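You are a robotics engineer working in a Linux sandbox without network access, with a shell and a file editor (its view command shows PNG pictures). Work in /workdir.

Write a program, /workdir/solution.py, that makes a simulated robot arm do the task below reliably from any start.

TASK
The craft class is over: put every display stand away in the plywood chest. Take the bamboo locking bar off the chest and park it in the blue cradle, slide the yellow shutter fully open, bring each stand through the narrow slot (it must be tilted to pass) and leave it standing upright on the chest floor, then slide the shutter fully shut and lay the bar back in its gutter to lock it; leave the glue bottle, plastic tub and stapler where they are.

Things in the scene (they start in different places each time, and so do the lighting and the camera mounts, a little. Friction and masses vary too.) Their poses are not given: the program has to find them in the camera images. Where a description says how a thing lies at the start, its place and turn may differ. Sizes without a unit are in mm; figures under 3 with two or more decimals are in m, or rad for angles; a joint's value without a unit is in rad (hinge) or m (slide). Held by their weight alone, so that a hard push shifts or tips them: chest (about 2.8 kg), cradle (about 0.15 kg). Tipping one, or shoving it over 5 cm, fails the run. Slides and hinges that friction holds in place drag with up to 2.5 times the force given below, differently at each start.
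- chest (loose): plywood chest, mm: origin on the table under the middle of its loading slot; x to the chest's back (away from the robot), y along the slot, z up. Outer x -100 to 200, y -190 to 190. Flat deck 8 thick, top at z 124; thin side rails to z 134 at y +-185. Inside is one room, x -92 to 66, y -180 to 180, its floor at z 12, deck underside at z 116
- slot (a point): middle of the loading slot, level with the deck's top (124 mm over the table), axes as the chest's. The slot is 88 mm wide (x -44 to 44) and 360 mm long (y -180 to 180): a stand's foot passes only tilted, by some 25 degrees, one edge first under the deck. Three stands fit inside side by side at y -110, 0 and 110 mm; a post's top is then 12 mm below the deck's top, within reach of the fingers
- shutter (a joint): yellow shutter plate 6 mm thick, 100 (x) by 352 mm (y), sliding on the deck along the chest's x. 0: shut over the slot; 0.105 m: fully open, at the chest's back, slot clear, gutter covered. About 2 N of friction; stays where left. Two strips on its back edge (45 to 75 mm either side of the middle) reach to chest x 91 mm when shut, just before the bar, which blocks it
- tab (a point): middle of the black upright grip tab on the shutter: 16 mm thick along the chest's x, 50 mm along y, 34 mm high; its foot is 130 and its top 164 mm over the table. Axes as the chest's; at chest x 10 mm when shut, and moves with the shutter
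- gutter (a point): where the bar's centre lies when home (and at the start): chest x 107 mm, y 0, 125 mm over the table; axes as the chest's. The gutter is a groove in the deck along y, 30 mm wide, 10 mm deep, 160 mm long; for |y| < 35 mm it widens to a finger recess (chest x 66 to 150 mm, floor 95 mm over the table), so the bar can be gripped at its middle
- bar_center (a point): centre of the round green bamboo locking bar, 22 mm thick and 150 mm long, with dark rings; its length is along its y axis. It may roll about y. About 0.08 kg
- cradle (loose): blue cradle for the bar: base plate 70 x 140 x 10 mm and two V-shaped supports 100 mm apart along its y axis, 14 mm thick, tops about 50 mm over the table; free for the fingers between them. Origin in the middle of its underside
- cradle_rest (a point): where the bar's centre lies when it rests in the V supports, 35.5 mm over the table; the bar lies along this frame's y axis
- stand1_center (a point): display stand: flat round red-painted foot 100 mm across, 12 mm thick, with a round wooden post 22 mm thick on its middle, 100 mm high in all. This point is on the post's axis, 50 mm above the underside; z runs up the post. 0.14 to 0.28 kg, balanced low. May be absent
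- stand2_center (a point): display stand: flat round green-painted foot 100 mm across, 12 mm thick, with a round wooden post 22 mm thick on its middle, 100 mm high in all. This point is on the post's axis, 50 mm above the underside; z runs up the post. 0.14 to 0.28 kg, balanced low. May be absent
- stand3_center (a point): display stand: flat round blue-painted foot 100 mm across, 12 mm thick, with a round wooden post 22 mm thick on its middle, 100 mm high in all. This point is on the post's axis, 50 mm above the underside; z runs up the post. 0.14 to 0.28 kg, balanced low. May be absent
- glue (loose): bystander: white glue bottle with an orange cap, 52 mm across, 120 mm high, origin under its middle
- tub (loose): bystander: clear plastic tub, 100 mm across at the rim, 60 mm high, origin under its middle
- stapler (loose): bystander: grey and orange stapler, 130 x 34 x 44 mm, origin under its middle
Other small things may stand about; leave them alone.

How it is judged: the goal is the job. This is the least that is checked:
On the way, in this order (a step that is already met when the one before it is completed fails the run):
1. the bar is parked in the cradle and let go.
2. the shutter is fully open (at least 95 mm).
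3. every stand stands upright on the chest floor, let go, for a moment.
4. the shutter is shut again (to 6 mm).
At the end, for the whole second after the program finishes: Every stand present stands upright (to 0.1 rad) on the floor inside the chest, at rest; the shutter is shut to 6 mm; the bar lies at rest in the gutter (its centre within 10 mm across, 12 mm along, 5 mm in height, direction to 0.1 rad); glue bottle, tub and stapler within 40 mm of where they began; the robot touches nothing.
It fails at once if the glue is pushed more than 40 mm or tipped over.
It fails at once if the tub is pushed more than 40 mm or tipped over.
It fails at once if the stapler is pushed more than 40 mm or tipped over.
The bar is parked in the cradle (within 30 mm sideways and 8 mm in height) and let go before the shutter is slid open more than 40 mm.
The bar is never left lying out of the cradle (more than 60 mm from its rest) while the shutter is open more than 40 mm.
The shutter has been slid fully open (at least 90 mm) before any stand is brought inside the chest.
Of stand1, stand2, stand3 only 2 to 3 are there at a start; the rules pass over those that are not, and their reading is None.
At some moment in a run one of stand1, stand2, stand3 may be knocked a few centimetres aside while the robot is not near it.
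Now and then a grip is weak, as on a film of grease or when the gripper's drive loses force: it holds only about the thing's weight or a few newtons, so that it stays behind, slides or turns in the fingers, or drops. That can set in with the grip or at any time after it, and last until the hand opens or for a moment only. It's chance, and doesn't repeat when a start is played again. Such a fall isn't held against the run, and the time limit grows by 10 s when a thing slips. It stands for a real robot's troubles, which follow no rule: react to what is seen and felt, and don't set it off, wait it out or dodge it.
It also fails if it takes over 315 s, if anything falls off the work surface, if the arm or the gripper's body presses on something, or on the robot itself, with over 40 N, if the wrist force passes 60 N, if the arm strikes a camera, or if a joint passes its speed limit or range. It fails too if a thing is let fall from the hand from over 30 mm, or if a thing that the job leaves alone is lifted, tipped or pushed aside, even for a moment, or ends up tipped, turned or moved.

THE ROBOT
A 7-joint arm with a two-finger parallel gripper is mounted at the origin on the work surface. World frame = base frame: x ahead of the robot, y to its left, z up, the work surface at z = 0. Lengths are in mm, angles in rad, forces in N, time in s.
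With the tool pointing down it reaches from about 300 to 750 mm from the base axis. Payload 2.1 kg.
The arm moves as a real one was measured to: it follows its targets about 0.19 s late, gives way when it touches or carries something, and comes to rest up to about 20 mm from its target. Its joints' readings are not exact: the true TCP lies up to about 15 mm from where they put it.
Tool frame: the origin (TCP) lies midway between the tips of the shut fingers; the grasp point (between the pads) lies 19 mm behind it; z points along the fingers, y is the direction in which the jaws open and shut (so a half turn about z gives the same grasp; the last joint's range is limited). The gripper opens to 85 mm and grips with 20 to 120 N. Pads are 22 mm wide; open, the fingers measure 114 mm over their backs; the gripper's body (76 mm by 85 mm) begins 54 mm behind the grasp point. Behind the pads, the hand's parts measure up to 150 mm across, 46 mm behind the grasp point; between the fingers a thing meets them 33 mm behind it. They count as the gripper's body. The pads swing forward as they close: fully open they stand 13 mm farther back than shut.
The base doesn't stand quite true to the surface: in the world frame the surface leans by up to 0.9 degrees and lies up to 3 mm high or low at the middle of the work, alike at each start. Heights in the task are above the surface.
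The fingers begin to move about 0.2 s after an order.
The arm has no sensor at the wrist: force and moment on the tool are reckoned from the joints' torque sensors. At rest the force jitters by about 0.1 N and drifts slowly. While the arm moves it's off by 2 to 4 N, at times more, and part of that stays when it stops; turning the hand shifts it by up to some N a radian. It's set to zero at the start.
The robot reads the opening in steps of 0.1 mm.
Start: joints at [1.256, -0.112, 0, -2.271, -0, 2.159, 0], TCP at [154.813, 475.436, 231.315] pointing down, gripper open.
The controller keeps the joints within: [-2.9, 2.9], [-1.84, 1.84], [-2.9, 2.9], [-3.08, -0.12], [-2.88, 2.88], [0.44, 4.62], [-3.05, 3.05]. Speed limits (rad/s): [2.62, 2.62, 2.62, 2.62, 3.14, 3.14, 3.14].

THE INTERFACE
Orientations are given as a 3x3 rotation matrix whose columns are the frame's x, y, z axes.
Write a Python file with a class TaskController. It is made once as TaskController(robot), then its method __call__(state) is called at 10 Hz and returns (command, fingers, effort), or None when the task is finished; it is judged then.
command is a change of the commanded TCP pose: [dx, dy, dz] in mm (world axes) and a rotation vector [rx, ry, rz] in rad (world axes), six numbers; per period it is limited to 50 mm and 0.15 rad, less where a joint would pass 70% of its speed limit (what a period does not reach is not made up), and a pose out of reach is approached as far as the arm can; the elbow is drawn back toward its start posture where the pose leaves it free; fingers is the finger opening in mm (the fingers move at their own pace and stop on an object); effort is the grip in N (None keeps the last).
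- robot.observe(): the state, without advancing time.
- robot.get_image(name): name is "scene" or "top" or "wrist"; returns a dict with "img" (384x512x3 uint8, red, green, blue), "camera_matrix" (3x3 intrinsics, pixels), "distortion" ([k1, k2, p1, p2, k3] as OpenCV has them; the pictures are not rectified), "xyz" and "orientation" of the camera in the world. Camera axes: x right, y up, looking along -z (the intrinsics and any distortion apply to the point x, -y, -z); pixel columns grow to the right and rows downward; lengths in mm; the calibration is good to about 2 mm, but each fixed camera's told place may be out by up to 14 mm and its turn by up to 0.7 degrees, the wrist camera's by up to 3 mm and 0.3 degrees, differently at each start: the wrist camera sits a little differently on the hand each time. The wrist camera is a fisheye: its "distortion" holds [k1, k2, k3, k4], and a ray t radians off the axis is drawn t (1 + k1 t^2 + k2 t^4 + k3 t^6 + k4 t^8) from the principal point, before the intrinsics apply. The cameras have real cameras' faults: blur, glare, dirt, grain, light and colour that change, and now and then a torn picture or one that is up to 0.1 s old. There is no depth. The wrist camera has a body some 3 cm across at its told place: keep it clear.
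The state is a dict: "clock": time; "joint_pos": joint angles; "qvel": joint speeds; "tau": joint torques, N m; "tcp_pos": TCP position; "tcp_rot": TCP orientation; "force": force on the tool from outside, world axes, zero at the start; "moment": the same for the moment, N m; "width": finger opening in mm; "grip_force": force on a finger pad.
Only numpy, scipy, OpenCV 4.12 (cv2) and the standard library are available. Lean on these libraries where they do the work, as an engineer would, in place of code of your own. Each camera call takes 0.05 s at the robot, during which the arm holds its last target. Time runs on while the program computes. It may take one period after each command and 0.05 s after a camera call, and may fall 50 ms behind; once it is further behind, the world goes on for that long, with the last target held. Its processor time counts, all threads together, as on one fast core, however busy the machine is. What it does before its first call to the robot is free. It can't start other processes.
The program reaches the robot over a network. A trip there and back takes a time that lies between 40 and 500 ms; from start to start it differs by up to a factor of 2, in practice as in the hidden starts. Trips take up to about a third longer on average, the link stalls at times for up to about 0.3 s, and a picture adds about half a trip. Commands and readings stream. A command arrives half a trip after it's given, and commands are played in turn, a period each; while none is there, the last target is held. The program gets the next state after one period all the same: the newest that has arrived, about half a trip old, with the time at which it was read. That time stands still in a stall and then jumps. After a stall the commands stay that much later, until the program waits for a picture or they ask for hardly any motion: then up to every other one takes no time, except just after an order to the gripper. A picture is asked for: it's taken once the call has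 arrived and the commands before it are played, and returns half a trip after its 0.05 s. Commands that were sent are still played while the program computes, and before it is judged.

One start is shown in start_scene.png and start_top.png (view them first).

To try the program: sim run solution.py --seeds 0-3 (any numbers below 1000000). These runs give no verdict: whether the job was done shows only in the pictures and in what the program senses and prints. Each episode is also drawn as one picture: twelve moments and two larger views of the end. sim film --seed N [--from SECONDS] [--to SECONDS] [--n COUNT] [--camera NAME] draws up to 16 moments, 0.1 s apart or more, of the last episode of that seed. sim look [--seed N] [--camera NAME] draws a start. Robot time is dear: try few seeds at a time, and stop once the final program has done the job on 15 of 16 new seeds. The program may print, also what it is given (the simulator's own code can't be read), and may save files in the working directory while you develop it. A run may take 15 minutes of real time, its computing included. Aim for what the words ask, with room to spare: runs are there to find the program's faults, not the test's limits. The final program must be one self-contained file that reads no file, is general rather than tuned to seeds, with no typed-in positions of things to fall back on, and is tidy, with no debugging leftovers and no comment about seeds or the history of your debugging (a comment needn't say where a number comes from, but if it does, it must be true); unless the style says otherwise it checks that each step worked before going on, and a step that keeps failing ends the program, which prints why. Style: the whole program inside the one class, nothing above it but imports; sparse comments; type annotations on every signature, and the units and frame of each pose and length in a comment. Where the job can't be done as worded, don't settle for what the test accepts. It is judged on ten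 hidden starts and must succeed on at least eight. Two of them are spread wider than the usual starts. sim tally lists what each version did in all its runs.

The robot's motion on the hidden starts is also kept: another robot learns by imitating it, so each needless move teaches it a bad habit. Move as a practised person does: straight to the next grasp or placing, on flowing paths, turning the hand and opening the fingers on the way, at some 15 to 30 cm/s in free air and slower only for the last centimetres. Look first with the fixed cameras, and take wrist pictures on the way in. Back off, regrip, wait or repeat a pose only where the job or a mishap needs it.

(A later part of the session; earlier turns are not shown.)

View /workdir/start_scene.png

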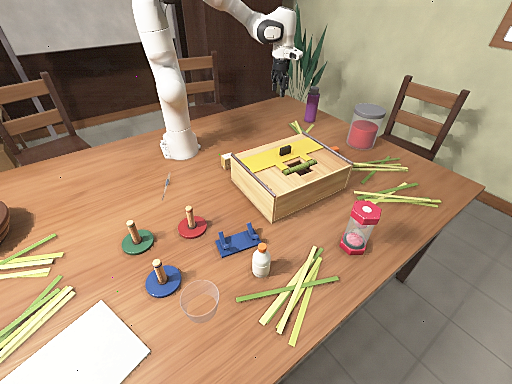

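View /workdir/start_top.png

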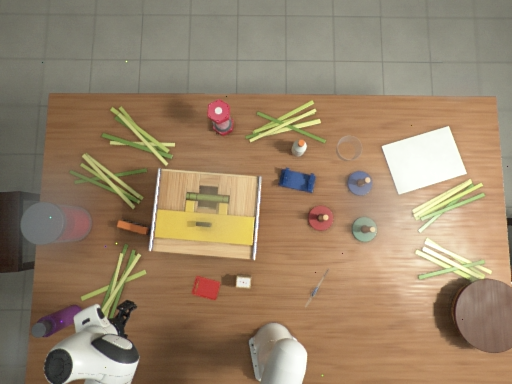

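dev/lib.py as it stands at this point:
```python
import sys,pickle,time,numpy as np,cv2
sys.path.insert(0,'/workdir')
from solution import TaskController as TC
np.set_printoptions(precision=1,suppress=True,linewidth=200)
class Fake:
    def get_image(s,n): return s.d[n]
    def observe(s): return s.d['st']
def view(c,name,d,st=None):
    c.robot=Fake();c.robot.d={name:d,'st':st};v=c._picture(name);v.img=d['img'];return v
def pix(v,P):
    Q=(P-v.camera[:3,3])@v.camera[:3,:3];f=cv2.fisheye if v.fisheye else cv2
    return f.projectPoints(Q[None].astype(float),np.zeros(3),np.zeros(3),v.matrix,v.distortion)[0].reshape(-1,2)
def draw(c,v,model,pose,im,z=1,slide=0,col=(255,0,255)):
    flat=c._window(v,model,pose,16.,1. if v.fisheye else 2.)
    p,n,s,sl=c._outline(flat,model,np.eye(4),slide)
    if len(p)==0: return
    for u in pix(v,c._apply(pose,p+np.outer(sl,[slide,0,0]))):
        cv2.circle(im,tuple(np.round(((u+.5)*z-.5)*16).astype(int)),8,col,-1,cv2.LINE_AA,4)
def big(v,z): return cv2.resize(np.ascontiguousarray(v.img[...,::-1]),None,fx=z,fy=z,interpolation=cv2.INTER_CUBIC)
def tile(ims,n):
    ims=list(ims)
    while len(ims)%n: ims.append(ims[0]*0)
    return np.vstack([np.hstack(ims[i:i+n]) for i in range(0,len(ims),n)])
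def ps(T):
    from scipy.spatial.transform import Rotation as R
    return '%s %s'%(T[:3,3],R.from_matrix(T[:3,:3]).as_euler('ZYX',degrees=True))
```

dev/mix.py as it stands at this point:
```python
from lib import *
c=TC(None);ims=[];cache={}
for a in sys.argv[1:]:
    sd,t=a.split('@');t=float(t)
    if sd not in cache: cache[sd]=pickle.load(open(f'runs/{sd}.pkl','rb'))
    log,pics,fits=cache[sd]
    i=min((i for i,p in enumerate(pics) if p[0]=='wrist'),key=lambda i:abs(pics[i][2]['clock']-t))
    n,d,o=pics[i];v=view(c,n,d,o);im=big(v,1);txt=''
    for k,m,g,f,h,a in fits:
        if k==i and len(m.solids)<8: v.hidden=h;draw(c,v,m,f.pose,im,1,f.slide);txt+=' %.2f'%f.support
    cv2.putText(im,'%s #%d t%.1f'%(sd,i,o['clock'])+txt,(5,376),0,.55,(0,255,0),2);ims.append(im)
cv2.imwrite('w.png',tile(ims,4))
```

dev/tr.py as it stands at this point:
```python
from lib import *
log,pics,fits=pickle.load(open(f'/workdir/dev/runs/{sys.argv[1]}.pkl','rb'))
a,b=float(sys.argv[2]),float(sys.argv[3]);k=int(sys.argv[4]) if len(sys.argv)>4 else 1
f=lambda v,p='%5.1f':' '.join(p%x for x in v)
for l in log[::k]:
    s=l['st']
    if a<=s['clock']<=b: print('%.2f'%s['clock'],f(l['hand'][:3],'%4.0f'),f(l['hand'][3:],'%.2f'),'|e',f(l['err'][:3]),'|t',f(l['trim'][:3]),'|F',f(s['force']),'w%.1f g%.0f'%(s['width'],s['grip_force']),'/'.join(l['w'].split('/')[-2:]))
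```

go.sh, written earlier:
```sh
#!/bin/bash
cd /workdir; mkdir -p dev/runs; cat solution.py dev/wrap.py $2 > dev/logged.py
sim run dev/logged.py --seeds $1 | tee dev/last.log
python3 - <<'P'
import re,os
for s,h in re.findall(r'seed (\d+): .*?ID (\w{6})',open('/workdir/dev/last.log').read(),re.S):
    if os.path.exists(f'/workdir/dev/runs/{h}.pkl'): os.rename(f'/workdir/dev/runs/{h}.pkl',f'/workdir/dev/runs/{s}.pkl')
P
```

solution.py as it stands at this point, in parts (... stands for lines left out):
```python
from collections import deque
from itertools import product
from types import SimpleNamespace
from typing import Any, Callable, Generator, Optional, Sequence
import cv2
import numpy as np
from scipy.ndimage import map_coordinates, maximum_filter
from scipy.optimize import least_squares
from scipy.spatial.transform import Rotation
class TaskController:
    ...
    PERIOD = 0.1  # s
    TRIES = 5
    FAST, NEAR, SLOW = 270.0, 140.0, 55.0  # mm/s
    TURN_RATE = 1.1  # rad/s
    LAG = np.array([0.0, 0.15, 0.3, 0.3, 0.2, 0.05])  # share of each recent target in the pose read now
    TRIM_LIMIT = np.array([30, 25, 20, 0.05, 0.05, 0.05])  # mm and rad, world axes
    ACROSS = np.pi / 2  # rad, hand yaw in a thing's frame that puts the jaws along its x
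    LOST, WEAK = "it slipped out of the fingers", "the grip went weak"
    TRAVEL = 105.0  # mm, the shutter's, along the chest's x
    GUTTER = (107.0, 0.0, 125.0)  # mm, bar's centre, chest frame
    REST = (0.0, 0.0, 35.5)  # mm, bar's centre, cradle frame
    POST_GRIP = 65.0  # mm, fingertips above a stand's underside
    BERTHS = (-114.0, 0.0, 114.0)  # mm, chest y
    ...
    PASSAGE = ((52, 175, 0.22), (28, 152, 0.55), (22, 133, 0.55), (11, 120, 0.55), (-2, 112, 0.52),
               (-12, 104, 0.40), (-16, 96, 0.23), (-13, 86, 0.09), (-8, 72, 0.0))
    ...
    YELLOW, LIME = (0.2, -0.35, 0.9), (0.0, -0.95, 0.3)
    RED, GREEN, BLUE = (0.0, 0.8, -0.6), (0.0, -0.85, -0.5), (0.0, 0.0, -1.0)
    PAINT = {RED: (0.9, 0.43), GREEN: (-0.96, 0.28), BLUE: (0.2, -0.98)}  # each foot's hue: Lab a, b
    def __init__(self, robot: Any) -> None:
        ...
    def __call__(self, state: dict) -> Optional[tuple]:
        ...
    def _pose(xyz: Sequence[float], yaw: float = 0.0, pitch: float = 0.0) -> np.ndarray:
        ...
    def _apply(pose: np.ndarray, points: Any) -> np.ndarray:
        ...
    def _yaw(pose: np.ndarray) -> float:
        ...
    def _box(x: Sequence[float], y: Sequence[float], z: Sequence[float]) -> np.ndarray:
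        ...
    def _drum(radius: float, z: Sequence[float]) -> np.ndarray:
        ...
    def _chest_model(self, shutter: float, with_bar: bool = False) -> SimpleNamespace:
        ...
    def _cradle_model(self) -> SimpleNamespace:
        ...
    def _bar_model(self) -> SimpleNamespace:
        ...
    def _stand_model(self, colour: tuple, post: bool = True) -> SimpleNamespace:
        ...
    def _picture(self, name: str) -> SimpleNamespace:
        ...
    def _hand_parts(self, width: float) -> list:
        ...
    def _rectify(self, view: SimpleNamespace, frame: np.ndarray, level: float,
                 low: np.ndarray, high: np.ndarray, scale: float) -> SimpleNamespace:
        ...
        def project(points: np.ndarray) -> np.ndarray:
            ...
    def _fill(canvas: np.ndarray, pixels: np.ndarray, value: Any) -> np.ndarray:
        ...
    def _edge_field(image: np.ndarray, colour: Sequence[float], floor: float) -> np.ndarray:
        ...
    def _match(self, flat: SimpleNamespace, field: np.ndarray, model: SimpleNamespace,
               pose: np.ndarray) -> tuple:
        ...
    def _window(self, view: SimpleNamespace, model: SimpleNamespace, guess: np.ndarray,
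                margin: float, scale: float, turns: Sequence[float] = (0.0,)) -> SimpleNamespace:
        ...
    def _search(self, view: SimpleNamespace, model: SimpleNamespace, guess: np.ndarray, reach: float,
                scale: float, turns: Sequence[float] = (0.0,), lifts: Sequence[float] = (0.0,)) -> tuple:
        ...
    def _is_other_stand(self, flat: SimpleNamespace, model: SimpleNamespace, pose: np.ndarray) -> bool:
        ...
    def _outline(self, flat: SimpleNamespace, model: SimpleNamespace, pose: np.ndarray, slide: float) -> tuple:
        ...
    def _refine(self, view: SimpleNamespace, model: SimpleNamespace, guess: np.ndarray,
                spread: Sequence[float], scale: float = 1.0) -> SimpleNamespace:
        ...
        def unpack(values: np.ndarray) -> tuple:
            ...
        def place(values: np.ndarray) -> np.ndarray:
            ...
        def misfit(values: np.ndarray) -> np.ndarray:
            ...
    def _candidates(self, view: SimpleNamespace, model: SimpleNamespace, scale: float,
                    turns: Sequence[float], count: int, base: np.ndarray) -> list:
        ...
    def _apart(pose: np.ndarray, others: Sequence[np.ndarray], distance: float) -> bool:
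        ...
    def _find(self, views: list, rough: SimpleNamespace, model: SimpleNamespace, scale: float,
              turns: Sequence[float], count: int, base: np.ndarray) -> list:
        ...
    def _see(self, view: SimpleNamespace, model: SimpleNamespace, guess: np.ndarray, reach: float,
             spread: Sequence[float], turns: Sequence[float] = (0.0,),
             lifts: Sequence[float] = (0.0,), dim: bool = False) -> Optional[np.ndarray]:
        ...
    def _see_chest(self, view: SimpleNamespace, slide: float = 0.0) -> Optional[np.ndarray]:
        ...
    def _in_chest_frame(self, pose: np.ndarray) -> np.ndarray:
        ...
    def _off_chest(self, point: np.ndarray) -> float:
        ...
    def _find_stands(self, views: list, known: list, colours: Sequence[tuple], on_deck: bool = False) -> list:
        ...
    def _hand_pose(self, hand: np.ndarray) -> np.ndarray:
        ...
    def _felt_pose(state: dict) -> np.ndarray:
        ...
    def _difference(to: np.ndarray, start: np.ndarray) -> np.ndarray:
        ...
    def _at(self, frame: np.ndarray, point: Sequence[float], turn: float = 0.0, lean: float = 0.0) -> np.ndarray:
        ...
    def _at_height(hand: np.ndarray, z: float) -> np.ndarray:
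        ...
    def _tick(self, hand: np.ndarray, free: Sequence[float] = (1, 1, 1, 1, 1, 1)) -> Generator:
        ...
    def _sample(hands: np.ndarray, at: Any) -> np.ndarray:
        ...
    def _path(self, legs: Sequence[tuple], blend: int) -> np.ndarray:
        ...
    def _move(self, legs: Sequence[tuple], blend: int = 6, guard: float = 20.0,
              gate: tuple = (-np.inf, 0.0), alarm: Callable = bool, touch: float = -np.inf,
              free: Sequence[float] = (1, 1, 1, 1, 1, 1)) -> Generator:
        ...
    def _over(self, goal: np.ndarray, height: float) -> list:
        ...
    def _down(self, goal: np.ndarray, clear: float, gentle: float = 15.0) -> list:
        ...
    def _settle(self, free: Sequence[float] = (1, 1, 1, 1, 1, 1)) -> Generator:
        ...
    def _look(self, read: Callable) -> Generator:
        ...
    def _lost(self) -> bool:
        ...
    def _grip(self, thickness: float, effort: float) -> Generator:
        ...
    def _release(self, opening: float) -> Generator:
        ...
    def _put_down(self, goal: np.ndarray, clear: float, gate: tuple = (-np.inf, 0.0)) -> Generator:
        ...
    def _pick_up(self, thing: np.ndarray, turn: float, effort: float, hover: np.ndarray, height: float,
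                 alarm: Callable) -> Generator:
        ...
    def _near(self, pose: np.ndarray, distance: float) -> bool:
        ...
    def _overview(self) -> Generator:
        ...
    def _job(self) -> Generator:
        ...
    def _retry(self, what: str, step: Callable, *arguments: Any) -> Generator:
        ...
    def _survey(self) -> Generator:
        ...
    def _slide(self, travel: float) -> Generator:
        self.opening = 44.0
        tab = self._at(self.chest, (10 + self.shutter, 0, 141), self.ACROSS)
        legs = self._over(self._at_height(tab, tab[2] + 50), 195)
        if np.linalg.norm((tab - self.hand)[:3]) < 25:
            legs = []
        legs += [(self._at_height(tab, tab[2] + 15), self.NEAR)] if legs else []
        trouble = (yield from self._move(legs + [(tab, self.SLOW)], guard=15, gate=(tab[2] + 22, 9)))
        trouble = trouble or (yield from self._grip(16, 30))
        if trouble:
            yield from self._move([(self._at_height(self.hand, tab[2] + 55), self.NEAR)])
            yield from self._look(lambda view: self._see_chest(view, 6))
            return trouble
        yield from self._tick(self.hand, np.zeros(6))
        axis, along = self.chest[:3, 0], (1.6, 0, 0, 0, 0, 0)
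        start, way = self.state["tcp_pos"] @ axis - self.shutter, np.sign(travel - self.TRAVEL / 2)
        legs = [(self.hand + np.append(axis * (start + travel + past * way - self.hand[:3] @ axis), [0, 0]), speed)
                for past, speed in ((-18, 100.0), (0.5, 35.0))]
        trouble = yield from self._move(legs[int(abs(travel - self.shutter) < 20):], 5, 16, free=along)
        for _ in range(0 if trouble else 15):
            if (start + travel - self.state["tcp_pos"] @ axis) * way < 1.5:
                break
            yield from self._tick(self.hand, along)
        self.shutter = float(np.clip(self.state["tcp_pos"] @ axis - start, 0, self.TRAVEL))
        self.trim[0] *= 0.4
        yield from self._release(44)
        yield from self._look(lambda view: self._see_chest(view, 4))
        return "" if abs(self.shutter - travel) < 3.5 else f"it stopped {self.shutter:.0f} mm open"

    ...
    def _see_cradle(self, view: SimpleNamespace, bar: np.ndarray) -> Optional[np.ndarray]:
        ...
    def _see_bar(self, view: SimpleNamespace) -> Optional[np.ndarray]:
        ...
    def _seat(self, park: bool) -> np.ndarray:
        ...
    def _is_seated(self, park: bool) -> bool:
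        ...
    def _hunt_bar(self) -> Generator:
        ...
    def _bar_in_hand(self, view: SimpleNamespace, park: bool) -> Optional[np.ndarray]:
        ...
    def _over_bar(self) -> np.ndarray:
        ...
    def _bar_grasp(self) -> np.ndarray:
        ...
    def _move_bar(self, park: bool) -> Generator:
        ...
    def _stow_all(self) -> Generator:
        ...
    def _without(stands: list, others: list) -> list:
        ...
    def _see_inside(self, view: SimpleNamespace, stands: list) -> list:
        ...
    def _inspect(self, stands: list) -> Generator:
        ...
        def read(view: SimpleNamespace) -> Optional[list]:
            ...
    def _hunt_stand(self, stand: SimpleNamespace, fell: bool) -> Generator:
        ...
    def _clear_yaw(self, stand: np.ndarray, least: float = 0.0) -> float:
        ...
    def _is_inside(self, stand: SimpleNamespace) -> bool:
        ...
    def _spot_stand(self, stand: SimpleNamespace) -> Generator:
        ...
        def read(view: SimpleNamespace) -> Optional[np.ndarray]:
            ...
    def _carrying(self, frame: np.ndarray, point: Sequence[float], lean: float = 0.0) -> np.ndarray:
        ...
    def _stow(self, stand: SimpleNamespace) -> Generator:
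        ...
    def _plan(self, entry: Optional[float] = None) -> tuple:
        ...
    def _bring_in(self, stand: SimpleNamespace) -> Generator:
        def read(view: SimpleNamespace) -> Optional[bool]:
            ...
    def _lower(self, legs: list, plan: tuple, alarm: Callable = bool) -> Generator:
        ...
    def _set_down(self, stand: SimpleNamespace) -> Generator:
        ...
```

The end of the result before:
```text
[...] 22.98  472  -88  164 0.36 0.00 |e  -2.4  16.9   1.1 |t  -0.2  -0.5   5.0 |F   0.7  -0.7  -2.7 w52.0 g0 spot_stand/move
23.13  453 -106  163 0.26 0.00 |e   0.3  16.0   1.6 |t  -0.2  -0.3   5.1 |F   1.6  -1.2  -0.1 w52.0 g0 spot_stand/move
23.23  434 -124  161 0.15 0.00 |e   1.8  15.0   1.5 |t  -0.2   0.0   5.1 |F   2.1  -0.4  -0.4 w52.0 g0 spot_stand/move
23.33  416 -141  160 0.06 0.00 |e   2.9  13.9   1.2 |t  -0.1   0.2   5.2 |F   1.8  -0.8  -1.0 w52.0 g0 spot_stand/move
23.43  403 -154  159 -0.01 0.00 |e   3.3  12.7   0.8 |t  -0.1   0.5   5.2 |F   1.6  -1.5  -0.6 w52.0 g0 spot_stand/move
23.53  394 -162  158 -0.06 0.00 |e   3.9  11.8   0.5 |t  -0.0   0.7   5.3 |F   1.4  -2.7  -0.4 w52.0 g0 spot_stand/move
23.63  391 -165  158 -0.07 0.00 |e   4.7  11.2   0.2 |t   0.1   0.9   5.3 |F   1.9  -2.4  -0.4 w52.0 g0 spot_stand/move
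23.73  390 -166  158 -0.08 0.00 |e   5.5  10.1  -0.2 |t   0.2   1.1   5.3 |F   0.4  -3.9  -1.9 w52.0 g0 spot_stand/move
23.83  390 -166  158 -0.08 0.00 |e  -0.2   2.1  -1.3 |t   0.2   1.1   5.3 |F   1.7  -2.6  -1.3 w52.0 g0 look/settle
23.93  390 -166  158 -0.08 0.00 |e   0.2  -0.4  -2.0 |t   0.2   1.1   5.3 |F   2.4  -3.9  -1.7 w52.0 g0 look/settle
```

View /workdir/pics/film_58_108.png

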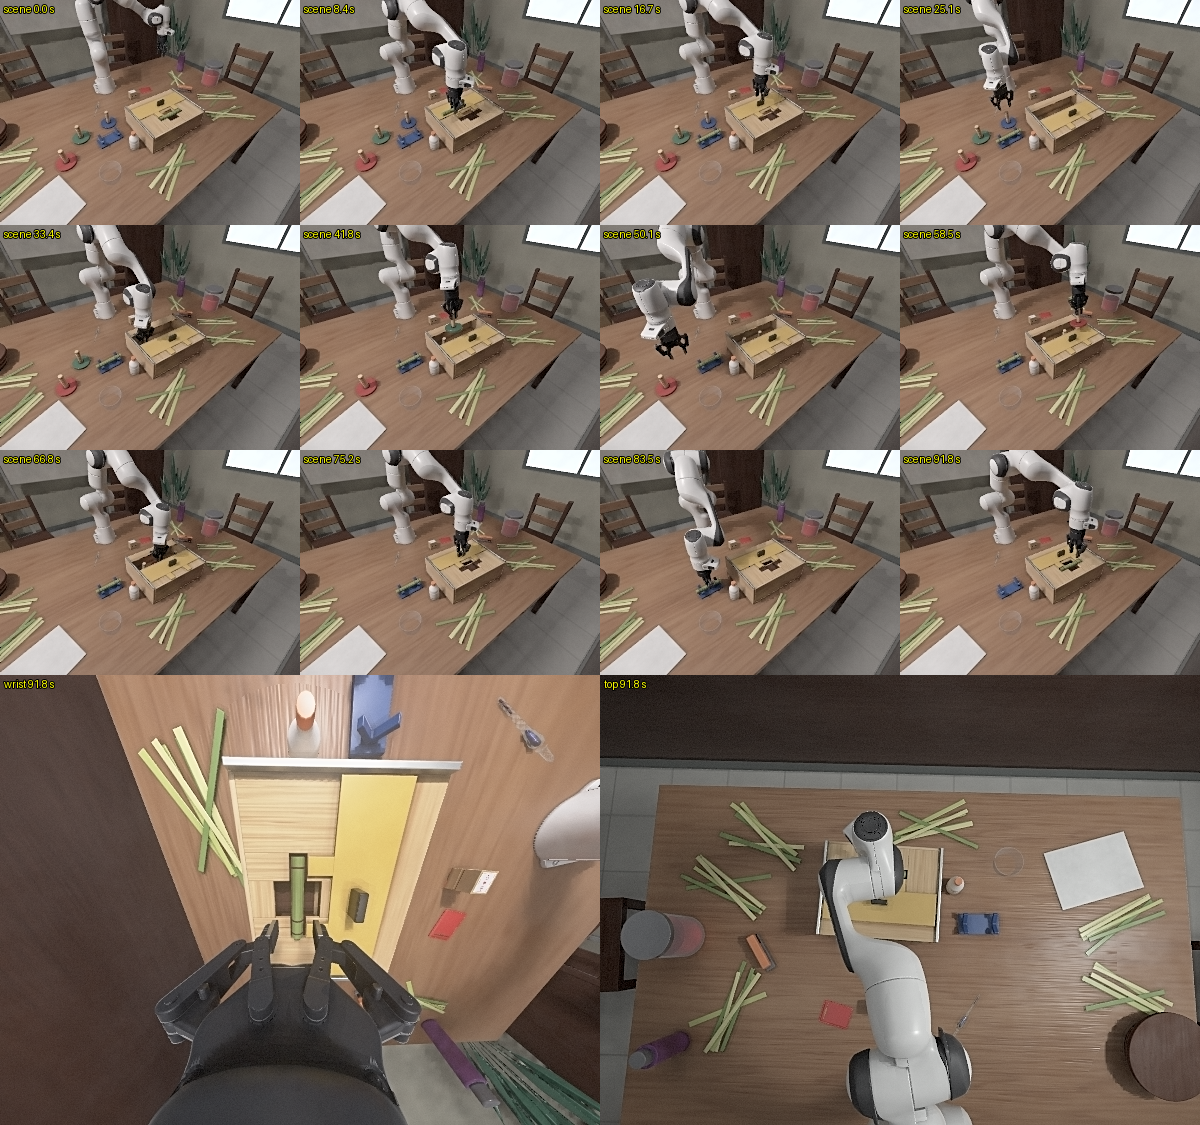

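```bash
cd /workdir/dev; cat > sl.py <<'E'
from lib import *
for sd in sys.argv[1:]:
    log,pics,fits=pickle.load(open(f'/workdir/dev/runs/{sd}.pkl','rb'))
    ch=[(pics[f[0]][2]['clock'],f[3]) for f in fits if len(f[1].solids)>8]
    i=0
    while i<len(log):
        if log[i]['w'].endswith('slide/grip'):
            j=i
            while log[j]['w'].endswith('grip'): j+=1
            k=j
            while not log[k]['w'].endswith('release'): k+=1
            t=log[j]['st']['clock']
            b=[c for c in ch if c[0]<t][-1][1]; a=[c for c in ch if c[0]>t][1][1]; ax=b.pose[:3,0]
            p=lambda n: log[n]['st']['tcp_pos']@ax
            F=[ (log[n]['st']['force']-log[i]['st']['force'])@ax for n in range(j,k+4)]
            print(sd,'off %.1f (pre %.1f) travel %.1f max %.1f chest %.1f'%(p(j+1)-log[j]['hand'][:3]@ax,p(j-3)-log[j]['hand'][:3]@ax,p(k)-p(j+1),max(abs(p(n)-p(j+1)) for n in range(j,k+4)),(a.pose-b.pose)[:3,3]@ax),'F',np.round(F[8::2],0).astype(int).tolist())
            i=k
        i+=1
E
python3 sl.py 100 101 102 103 104 105 106 107 108 109 110
```

```text
100 off 0.6 (pre -0.0) travel 104.9 max 107.1 chest 3.8 F [-3, -2, -2, -2, -4, -3, -7, -8, -9, -10, -9, -7]
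100 off -0.9 (pre 1.6) travel -105.2 max 105.2 chest -1.5 F [3, 4, 4, 4, 4, 3, 8, 5]
101 off -0.3 (pre -1.0) travel 104.3 max 105.0 chest -0.0 F [-5, -4, -3, -5, -3, -3, -4, 0]
101 off -0.8 (pre 1.6) travel -104.1 max 105.5 chest -2.0 F [5, 4, 3, 5, 4, 4, 4, 5]
102 off -1.2 (pre -4.6) travel 104.7 max 104.8 chest -0.8 F [-5, -4, -4, -5, -6, -4, -5, -6]
102 off 0.7 (pre 0.9) travel -105.0 max 105.5 chest 0.2 F [4, 4, 5, 2, 1, 2, 1, 2, 0]
103 off 0.9 (pre -3.2) travel 106.7 max 112.5 chest 8.2 F [-2, -4, -3, -4, -3, -4, -9, -10]
103 off -0.2 (pre -0.6) travel -104.3 max 104.8 chest -2.4 F [4, 5, 4, 4, 4, 4, 5, 7]
104 off 0.5 (pre 0.4) travel 105.2 max 107.5 chest 4.4 F [-5, -4, -5, -5, -5, -5, -8, -8, -9, -10, -11, -10, -8]
104 off -1.0 (pre 3.4) travel -105.7 max 105.7 chest -1.9 F [3, 5, 4, 4, 2, 1, 5, 6]
105 off 1.5 (pre -4.0) travel 105.0 max 105.0 chest -0.4 F [-3, -3, -3, -4, -2, -3, -6, -6]
105 off 2.4 (pre 2.1) travel -105.1 max 105.1 chest -1.4 F [3, 4, 3, 4, 3, 2, 5, 5]
106 off -0.4 (pre -0.9) travel 104.3 max 110.3 chest 5.4 F [-4, -3, -5, -4, -3, -3, -8, -7]
106 off 0.9 (pre 1.6) travel -105.3 max 105.3 chest -0.6 F [3, 5, 4, 5, 5, 3, 6, 6]
107 off -0.5 (pre -1.5) travel 104.3 max 104.9 chest -0.4 F [-5, -4, -4, -3, -4, -4, -6, -1]
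107 off 0.3 (pre 1.6) travel -104.7 max 105.3 chest -0.7 F [6, 7, 5, 7, 7, 7, 7, 7]
108 off 3.7 (pre 3.1) travel 104.6 max 107.1 chest 6.7 F [-4, -4, -3, -2, -2, -2, -7, -7, -8, -8, -6]
108 off -1.2 (pre 1.4) travel -105.6 max 105.6 chest -2.3 F [2, 4, 3, 4, 4, 4, 10, 10]
109 off 1.2 (pre -2.0) travel 104.1 max 105.1 chest -1.1 F [-4, -3, -3, -3, -4, -3, -2, -2]
109 off 2.8 (pre 2.5) travel -104.1 max 105.3 chest -0.8 F [5, 6, 5, 5, 4, 5, 4, 5]
110 off -0.6 (pre -3.1) travel 103.7 max 104.6 chest -0.7 F [-2, -3, -4, -4, -3, -4, -4, -4, -3]
110 off -0.8 (pre 1.7) travel -104.8 max 105.3 chest -1.3 F [3, 3, 2, 2, 2, 2, 2, 3, 1]
```

```bash
cd /workdir; python3 - <<'E'
s=open('solution.py').read()
a="""        start, way = self.state["tcp_pos"] @ axis - self.shutter, np.sign(travel - self.TRAVEL / 2)
"""
b="""        # Closing off-centre, the fingers have already drawn the shutter along.
        self.shutter = float(np.clip(self.shutter + (self.state["tcp_pos"] - tab[:3]) @ axis, 0, self.TRAVEL))
"""+a
assert a in s
open('solution.py','w').write(s.replace(a,b))
E
dev/go.sh 0-3 dev/inj.py 2>&1 | grep -v "held \[\|plan (\|others \[" | tail -90
```

```text
seed 0: ran (99.46 s, 9.07 s of it while the program computed)
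  peaks (forces smoothed over 0.04 s; joint_speed as a share of its limit): {'wrist_N': 11.08, 'joint_speed': 0.4}
  printed:
    INJECT ('bar', -120, 999) 8.3 [ 157. -121.  171.]
    11.2 s, trying to park the bar in the cradle: it slipped out of the fingers
    bar off [-162.6  141.6  -25.5] 0.281 0.065
    bar off [ 0.  -4.6  1.1] -0.001 -0.014
    37.7 s: the grip went weak, gripping anew
    40.2 s: the grip went weak, gripping anew
    INJECT ('stand', -300, 999) 44.9 [ 136. -284.  230.]
    54.0 s, trying to stow a stand: the grip went weak
    INJECT ('stand', -150, 999) 74.2 [  21. -143.  236.]
    77.6 s, trying to stow a stand: it shifted in the fingers
    inside [array([  -6.2, -113.2,    7.6]), array([-31.1, -11.2,  10.9])] 2
    bar off [ 1.8  0.4 -0.8] -0.001 0.004
    ID 95a402
seed 1: ran (91.4 s, 9.17 s of it while the program computed)
  peaks (forces smoothed over 0.04 s; joint_speed as a share of its limit): {'wrist_N': 19.39, 'joint_speed': 0.61}
  printed:
    INJECT ('bar', -260, 999) 9.2 [  68. -273.  163.]
    12.5 s, trying to park the bar in the cradle: it slipped out of the fingers
    bar off [  0.2  43.1 -14. ] -0.044 -0.006
    bar off [ 0.  -5.4 -0.3] -0.005 -0.006
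    INJECT ('stand', -200, 999) 41.7 [  34. -184.  234.]
    44.7 s, trying to stow a stand: it shifted in the fingers
    INJECT ('pass', 0, 215) 55.6 [ 17.  10. 212.]
    58.6 s, trying to stow a stand: the grip went weak
    62.2 s, trying to stow a stand: the way was blocked
    inside [array([ -36.1, -104.2,   10. ]), array([-22.5,  -9.4,  11.9])] 2
    65.0 s, trying to get every stand into the chest: one rests on another's foot
    68.4 s, trying to stow a stand: the way was blocked
    inside [array([ -36.2, -104.5,    9.7]), array([-21.2,  -8.1,  12.4])] 2
    bar off [ 1.9  0.  -0.6] 0.001 -0.0
    ID 9f92a7
seed 2: ran (80.48 s, 4.56 s of it while the program computed)
  peaks (forces smoothed over 0.04 s; joint_speed as a share of its limit): {'wrist_N': 12.73, 'joint_speed': 0.42}
  printed:
    bar off [ 0.1 -1.6 -0.6] -0.003 -0.004
    INJECT ('stand', -230, 999) 26.3 [  27. -207.  231.]
    29.5 s, trying to stow a stand: it shifted in the fingers
    INJECT ('pass', 0, 190) 41.2 [-16.  -3. 189.]
    44.3 s, trying to stow a stand: it slipped out of the fingers
    INJECT ('pass', 0, 175) 57.4 [-35. 112. 174.]
    60.4 s, trying to stow a stand: it slipped out of the fingers
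    inside [array([ -36.2, -117. ,   11.3]), array([-27.6,  19.8,   9.5]), array([-32.9, 132.2,   7.9])] 3
    bar off [ 3.1 -0.5 -0.6] 0.001 0.003
    ID 1728e8
seed 3: ran (94.88 s, 6.38 s of it while the program computed)
  peaks (forces smoothed over 0.04 s; joint_speed as a share of its limit): {'wrist_N': 20.73, 'joint_speed': 0.42}
  printed:
    INJECT ('bar', -200, 999) 8.3 [ 130. -222.  164.]
    11.6 s, trying to park the bar in the cradle: it slipped out of the fingers
    bar off [ -0.4  -4.6 -14.5] 0.002 -0.13
    bar off [ 0.1 -4.5 -0.7] -0.001 -0.001
    INJECT ('stand', -130, 999) 37.5 [  19. -121.  237.]
    40.7 s, trying to stow a stand: it shifted in the fingers
    INJECT ('pass', 0, 182) 53.4 [-34.  -7. 179.]
    56.5 s, trying to stow a stand: it slipped out of the fingers
    INJECT ('pass', 0, 160) 70.5 [-24. 115. 158.]
    73.9 s, trying to stow a stand: it slipped out of the fingers
    inside [array([-32.3, -78.3,   9.8]), array([15.5,  8.7, 14.3]), array([  4.8, 109.5,   9.4])] 3
    bar off [ 1.8  0.  -0.5] 0.001 0.002
    ID 2013c2
seed 0 drawn, picture: /workdir/pics/film_62_0.png
seed 1 drawn, picture: /workdir/pics/film_62_1.png
seed 2 drawn, picture: /workdir/pics/film_62_2.png
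seed 3 drawn, picture: /workdir/pics/film_62_3.png
4 run
```

```bash
cd /workdir/dev; python3 mix.py 1@61 1@64.8 1@70.5 3@77 3@79 0@80 2>&1 | tail; python3 tr.py 1 59.5 69 2 | cut -c1-200
```

View /workdir/dev/w.png

```text
59.54  541  259  212 0.47 0.00 |e  -5.2  -2.1   0.1 |t   3.1  -0.8   3.4 |F   0.9   0.9   0.6 w44.0 g0 stow/move
59.74  527  245  193 0.30 0.00 |e  -7.9  -1.4   5.4 |t   1.9  -1.0   3.9 |F  -1.3   1.2  -0.8 w44.0 g0 stow/move
59.94  514  232  173 0.15 0.00 |e  -7.4  -1.2   6.9 |t   0.9  -1.1   4.6 |F  -0.2   0.4  -0.3 w44.0 g0 stow/move
60.14  509  226  149 0.08 0.00 |e  -5.7  -0.8   4.4 |t   0.0  -1.3   5.1 |F  -2.9   0.7   0.1 w44.0 g0 stow/move
60.34  508  226  130 0.07 0.00 |e  -3.2  -0.1   2.4 |t  -0.6  -1.3   5.3 |F  -1.7  -1.0   1.0 w44.0 g0 stow/move
60.54  508  226  117 0.07 0.00 |e   1.2   0.6   0.4 |t  -0.6  -1.2   5.4 |F  -3.9   0.1  -0.5 w44.0 g0 stow/move
60.74  508  226  106 0.07 0.00 |e   4.2   1.6  -3.5 |t   0.4  -0.8   5.1 |F  -2.6  -0.1   0.8 w44.0 g0 stow/move
60.94  508  226   95 0.07 0.00 |e   3.5   1.4  -5.0 |t   1.6  -0.3   4.2 |F  -2.9   1.2   0.1 w44.0 g0 stow/move
61.14  508  226   85 0.07 0.00 |e  -0.6   0.7 -13.4 |t   1.8  -0.1   2.0 |F  -5.0  -1.1   8.5 w44.0 g4 stow/move
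61.34  510  225  118 0.07 0.00 |e  -2.3   0.5 -23.6 |t   1.4  -0.0  -0.5 |F  -6.6  -2.3  16.2 w44.0 g8 stow/move
61.54  510  225  128 0.07 0.00 |e  -2.7   0.2 -17.5 |t   0.5   0.1  -5.2 |F  -5.3   0.3   1.0 w44.0 g1 stow/move
61.74  510  225  151 0.07 0.00 |e  -1.5  -0.0   0.6 |t  -0.0   0.1  -5.8 |F  -4.7   1.0   3.5 w44.0 g2 stow/move
61.94  510  225  165 0.07 0.00 |e   0.3   0.5  11.6 |t  -0.0   0.2  -4.3 |F  -3.6   0.3  -0.5 w44.0 g0 stow/move
62.14  510  225  168 0.07 0.00 |e  -1.6  -0.4  12.5 |t  -0.3   0.1  -2.8 |F  -2.4   0.9  -0.5 w44.0 g0 stow/move
62.34  510  225  174 0.07 0.00 |e  -2.8  -0.5   6.9 |t  -1.2  -0.1  -1.1 |F  -1.5   1.0  -0.5 w44.0 g0 inspect/move
62.54  510  226  201 0.08 0.00 |e  -1.9   0.4   6.5 |t  -2.0  -0.0   0.9 |F  -1.6   0.7  -1.1 w44.0 g0 inspect/move
62.74  517  233  229 0.16 0.00 |e   0.0   1.3   8.9 |t  -2.1   0.3   2.5 |F  -0.9  -0.0  -2.7 w44.0 g0 inspect/move
62.94  532  249  240 0.35 0.00 |e  -0.1   0.1   3.7 |t  -2.1   0.5   2.9 |F  -2.0   0.7  -2.6 w44.0 g0 inspect/move
63.14  549  267  246 0.57 0.00 |e   1.5  -0.9  -3.5 |t  -2.0   0.3   2.7 |F  -1.6   0.2  -1.0 w44.0 g0 inspect/move
63.34  565  284  251 0.76 0.00 |e   6.6   0.6  -6.2 |t  -1.3   0.4   1.7 |F  -0.8  -1.3  -0.9 w44.0 g0 inspect/move
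63.54  572  291  253 0.85 0.00 |e   7.8   0.6  -3.2 |t  -0.3   0.5   0.8 |F  -1.3  -1.1  -0.3 w44.0 g0 inspect/move
63.74  572  292  254 0.86 0.00 |e   5.9  -0.2   1.5 |t   0.8   0.4   1.0 |F  -0.0  -0.8   0.2 w44.0 g0 inspect/move
63.94  572  292  254 0.86 0.00 |e   3.1   0.2   3.8 |t   0.8   0.4   1.0 |F  -0.2   1.5   0.0 w44.0 g0 look/settle
64.44  572  292  254 0.86 0.00 |e   1.4   0.5   2.6 |t   1.4   0.7   2.1 |F  -0.1   0.2  -0.3 w44.0 g0 inspect/move
64.64  572  292  254 0.86 0.00 |e   1.5   0.6   1.5 |t   2.0   0.9   2.8 |F  -0.1   0.4  -0.4 w44.0 g0 inspect/move
64.84  572  292  254 0.86 0.00 |e   0.8   0.3  -0.1 |t   2.3   1.0   2.9 |F   0.0   0.9  -0.3 w44.0 g0 inspect/move
65.04  572  292  253 0.85 0.00 |e   0.2   0.1  -0.1 |t   2.3   1.1   2.9 |F   0.1   0.9   0.0 w44.0 g0 stow/move
65.53  567  286  246 0.79 0.00 |e   0.1  -0.0   0.5 |t   2.4   1.1   3.1 |F   0.3   1.1  -0.2 w44.0 g0 stow/move
65.72  555  273  230 0.64 0.00 |e  -1.2  -1.5  -1.0 |t   2.1   0.7   2.9 |F   0.6   1.5   0.5 w44.0 g0 stow/move
65.92  541  258  210 0.46 0.00 |e  -3.1  -2.5   0.3 |t   1.5   0.1   2.8 |F  -0.4  -0.1   0.8 w44.0 g0 stow/move
66.12  527  244  191 0.28 0.00 |e  -6.9  -0.9   6.4 |t   0.5  -0.1   3.3 |F   0.3   0.2   0.3 w44.0 g0 stow/move
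66.33  515  231  171 0.14 0.00 |e  -7.3   0.5   7.5 |t  -0.5  -0.1   4.1 |F  -1.3   0.8   1.1 w44.0 g0 stow/move
66.53  511  226  147 0.08 0.00 |e  -5.0   0.6   5.2 |t  -1.3  -0.0   4.7 |F  -2.6   1.0   1.5 w44.0 g0 stow/move
66.72  510  226  129 0.07 0.00 |e  -2.2   0.8   3.6 |t  -1.8   0.1   5.1 |F  -1.8   1.7  -0.6 w44.0 g0 stow/move
66.92  510  226  116 0.07 0.00 |e   2.1   1.3   0.9 |t  -1.6   0.4   5.2 |F  -3.3   0.4  -0.5 w44.0 g0 stow/move
67.12  510  226  105 0.07 0.00 |e   4.2   1.9  -3.2 |t  -0.4   0.9   4.9 |F  -3.5   0.5   1.5 w44.0 g0 stow/move
67.33  510  226   94 0.07 0.00 |e   3.0   1.5  -4.5 |t   0.7   1.4   4.1 |F  -3.6  -0.3   1.6 w44.0 g0 stow/move
67.53  510  226   84 0.07 0.00 |e  -0.9   0.6 -14.3 |t   0.6   1.7   1.7 |F  -5.0  -2.9  10.4 w44.0 g5 stow/move
67.72  512  225  119 0.07 0.00 |e  -2.2   0.6 -24.7 |t   0.2   1.8  -1.0 |F  -6.8  -3.6  18.3 w44.0 g9 stow/move
67.92  512  225  129 0.07 0.00 |e  -2.2   0.4 -17.6 |t  -0.6   1.9  -5.7 |F  -4.0   0.1   2.7 w44.0 g1 stow/move
68.12  512  225  151 0.07 0.00 |e  -0.9   0.1   0.8 |t  -0.9   2.0  -6.2 |F  -3.6   0.6   4.0 w44.0 g2 stow/move
68.33  512  225  121 0.07 0.00 |e   0.4   0.3  12.0 |t  -1.0   2.0  -5.5 |F  -2.6   1.1  -1.0 w44.0 g0 stow/move
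68.53  512  225  127 0.07 0.00 |e  -1.9  -1.0   8.5 |t  -1.3   1.8  -3.3 |F  -0.9   0.2   1.9 w44.0 g0 inspect/move
68.72  512  225  155 0.07 0.00 |e   2.6   1.1   5.9 |t  -1.0   1.9  -1.9 |F  -2.9  -0.0  -1.0 w44.0 g0 inspect/move
68.92  512  225  196 0.08 0.00 |e   2.2   0.8   7.4 |t  -0.1   2.3  -0.9 |F  -3.5  -0.1  -1.5 w44.0 g0 inspect/move
```

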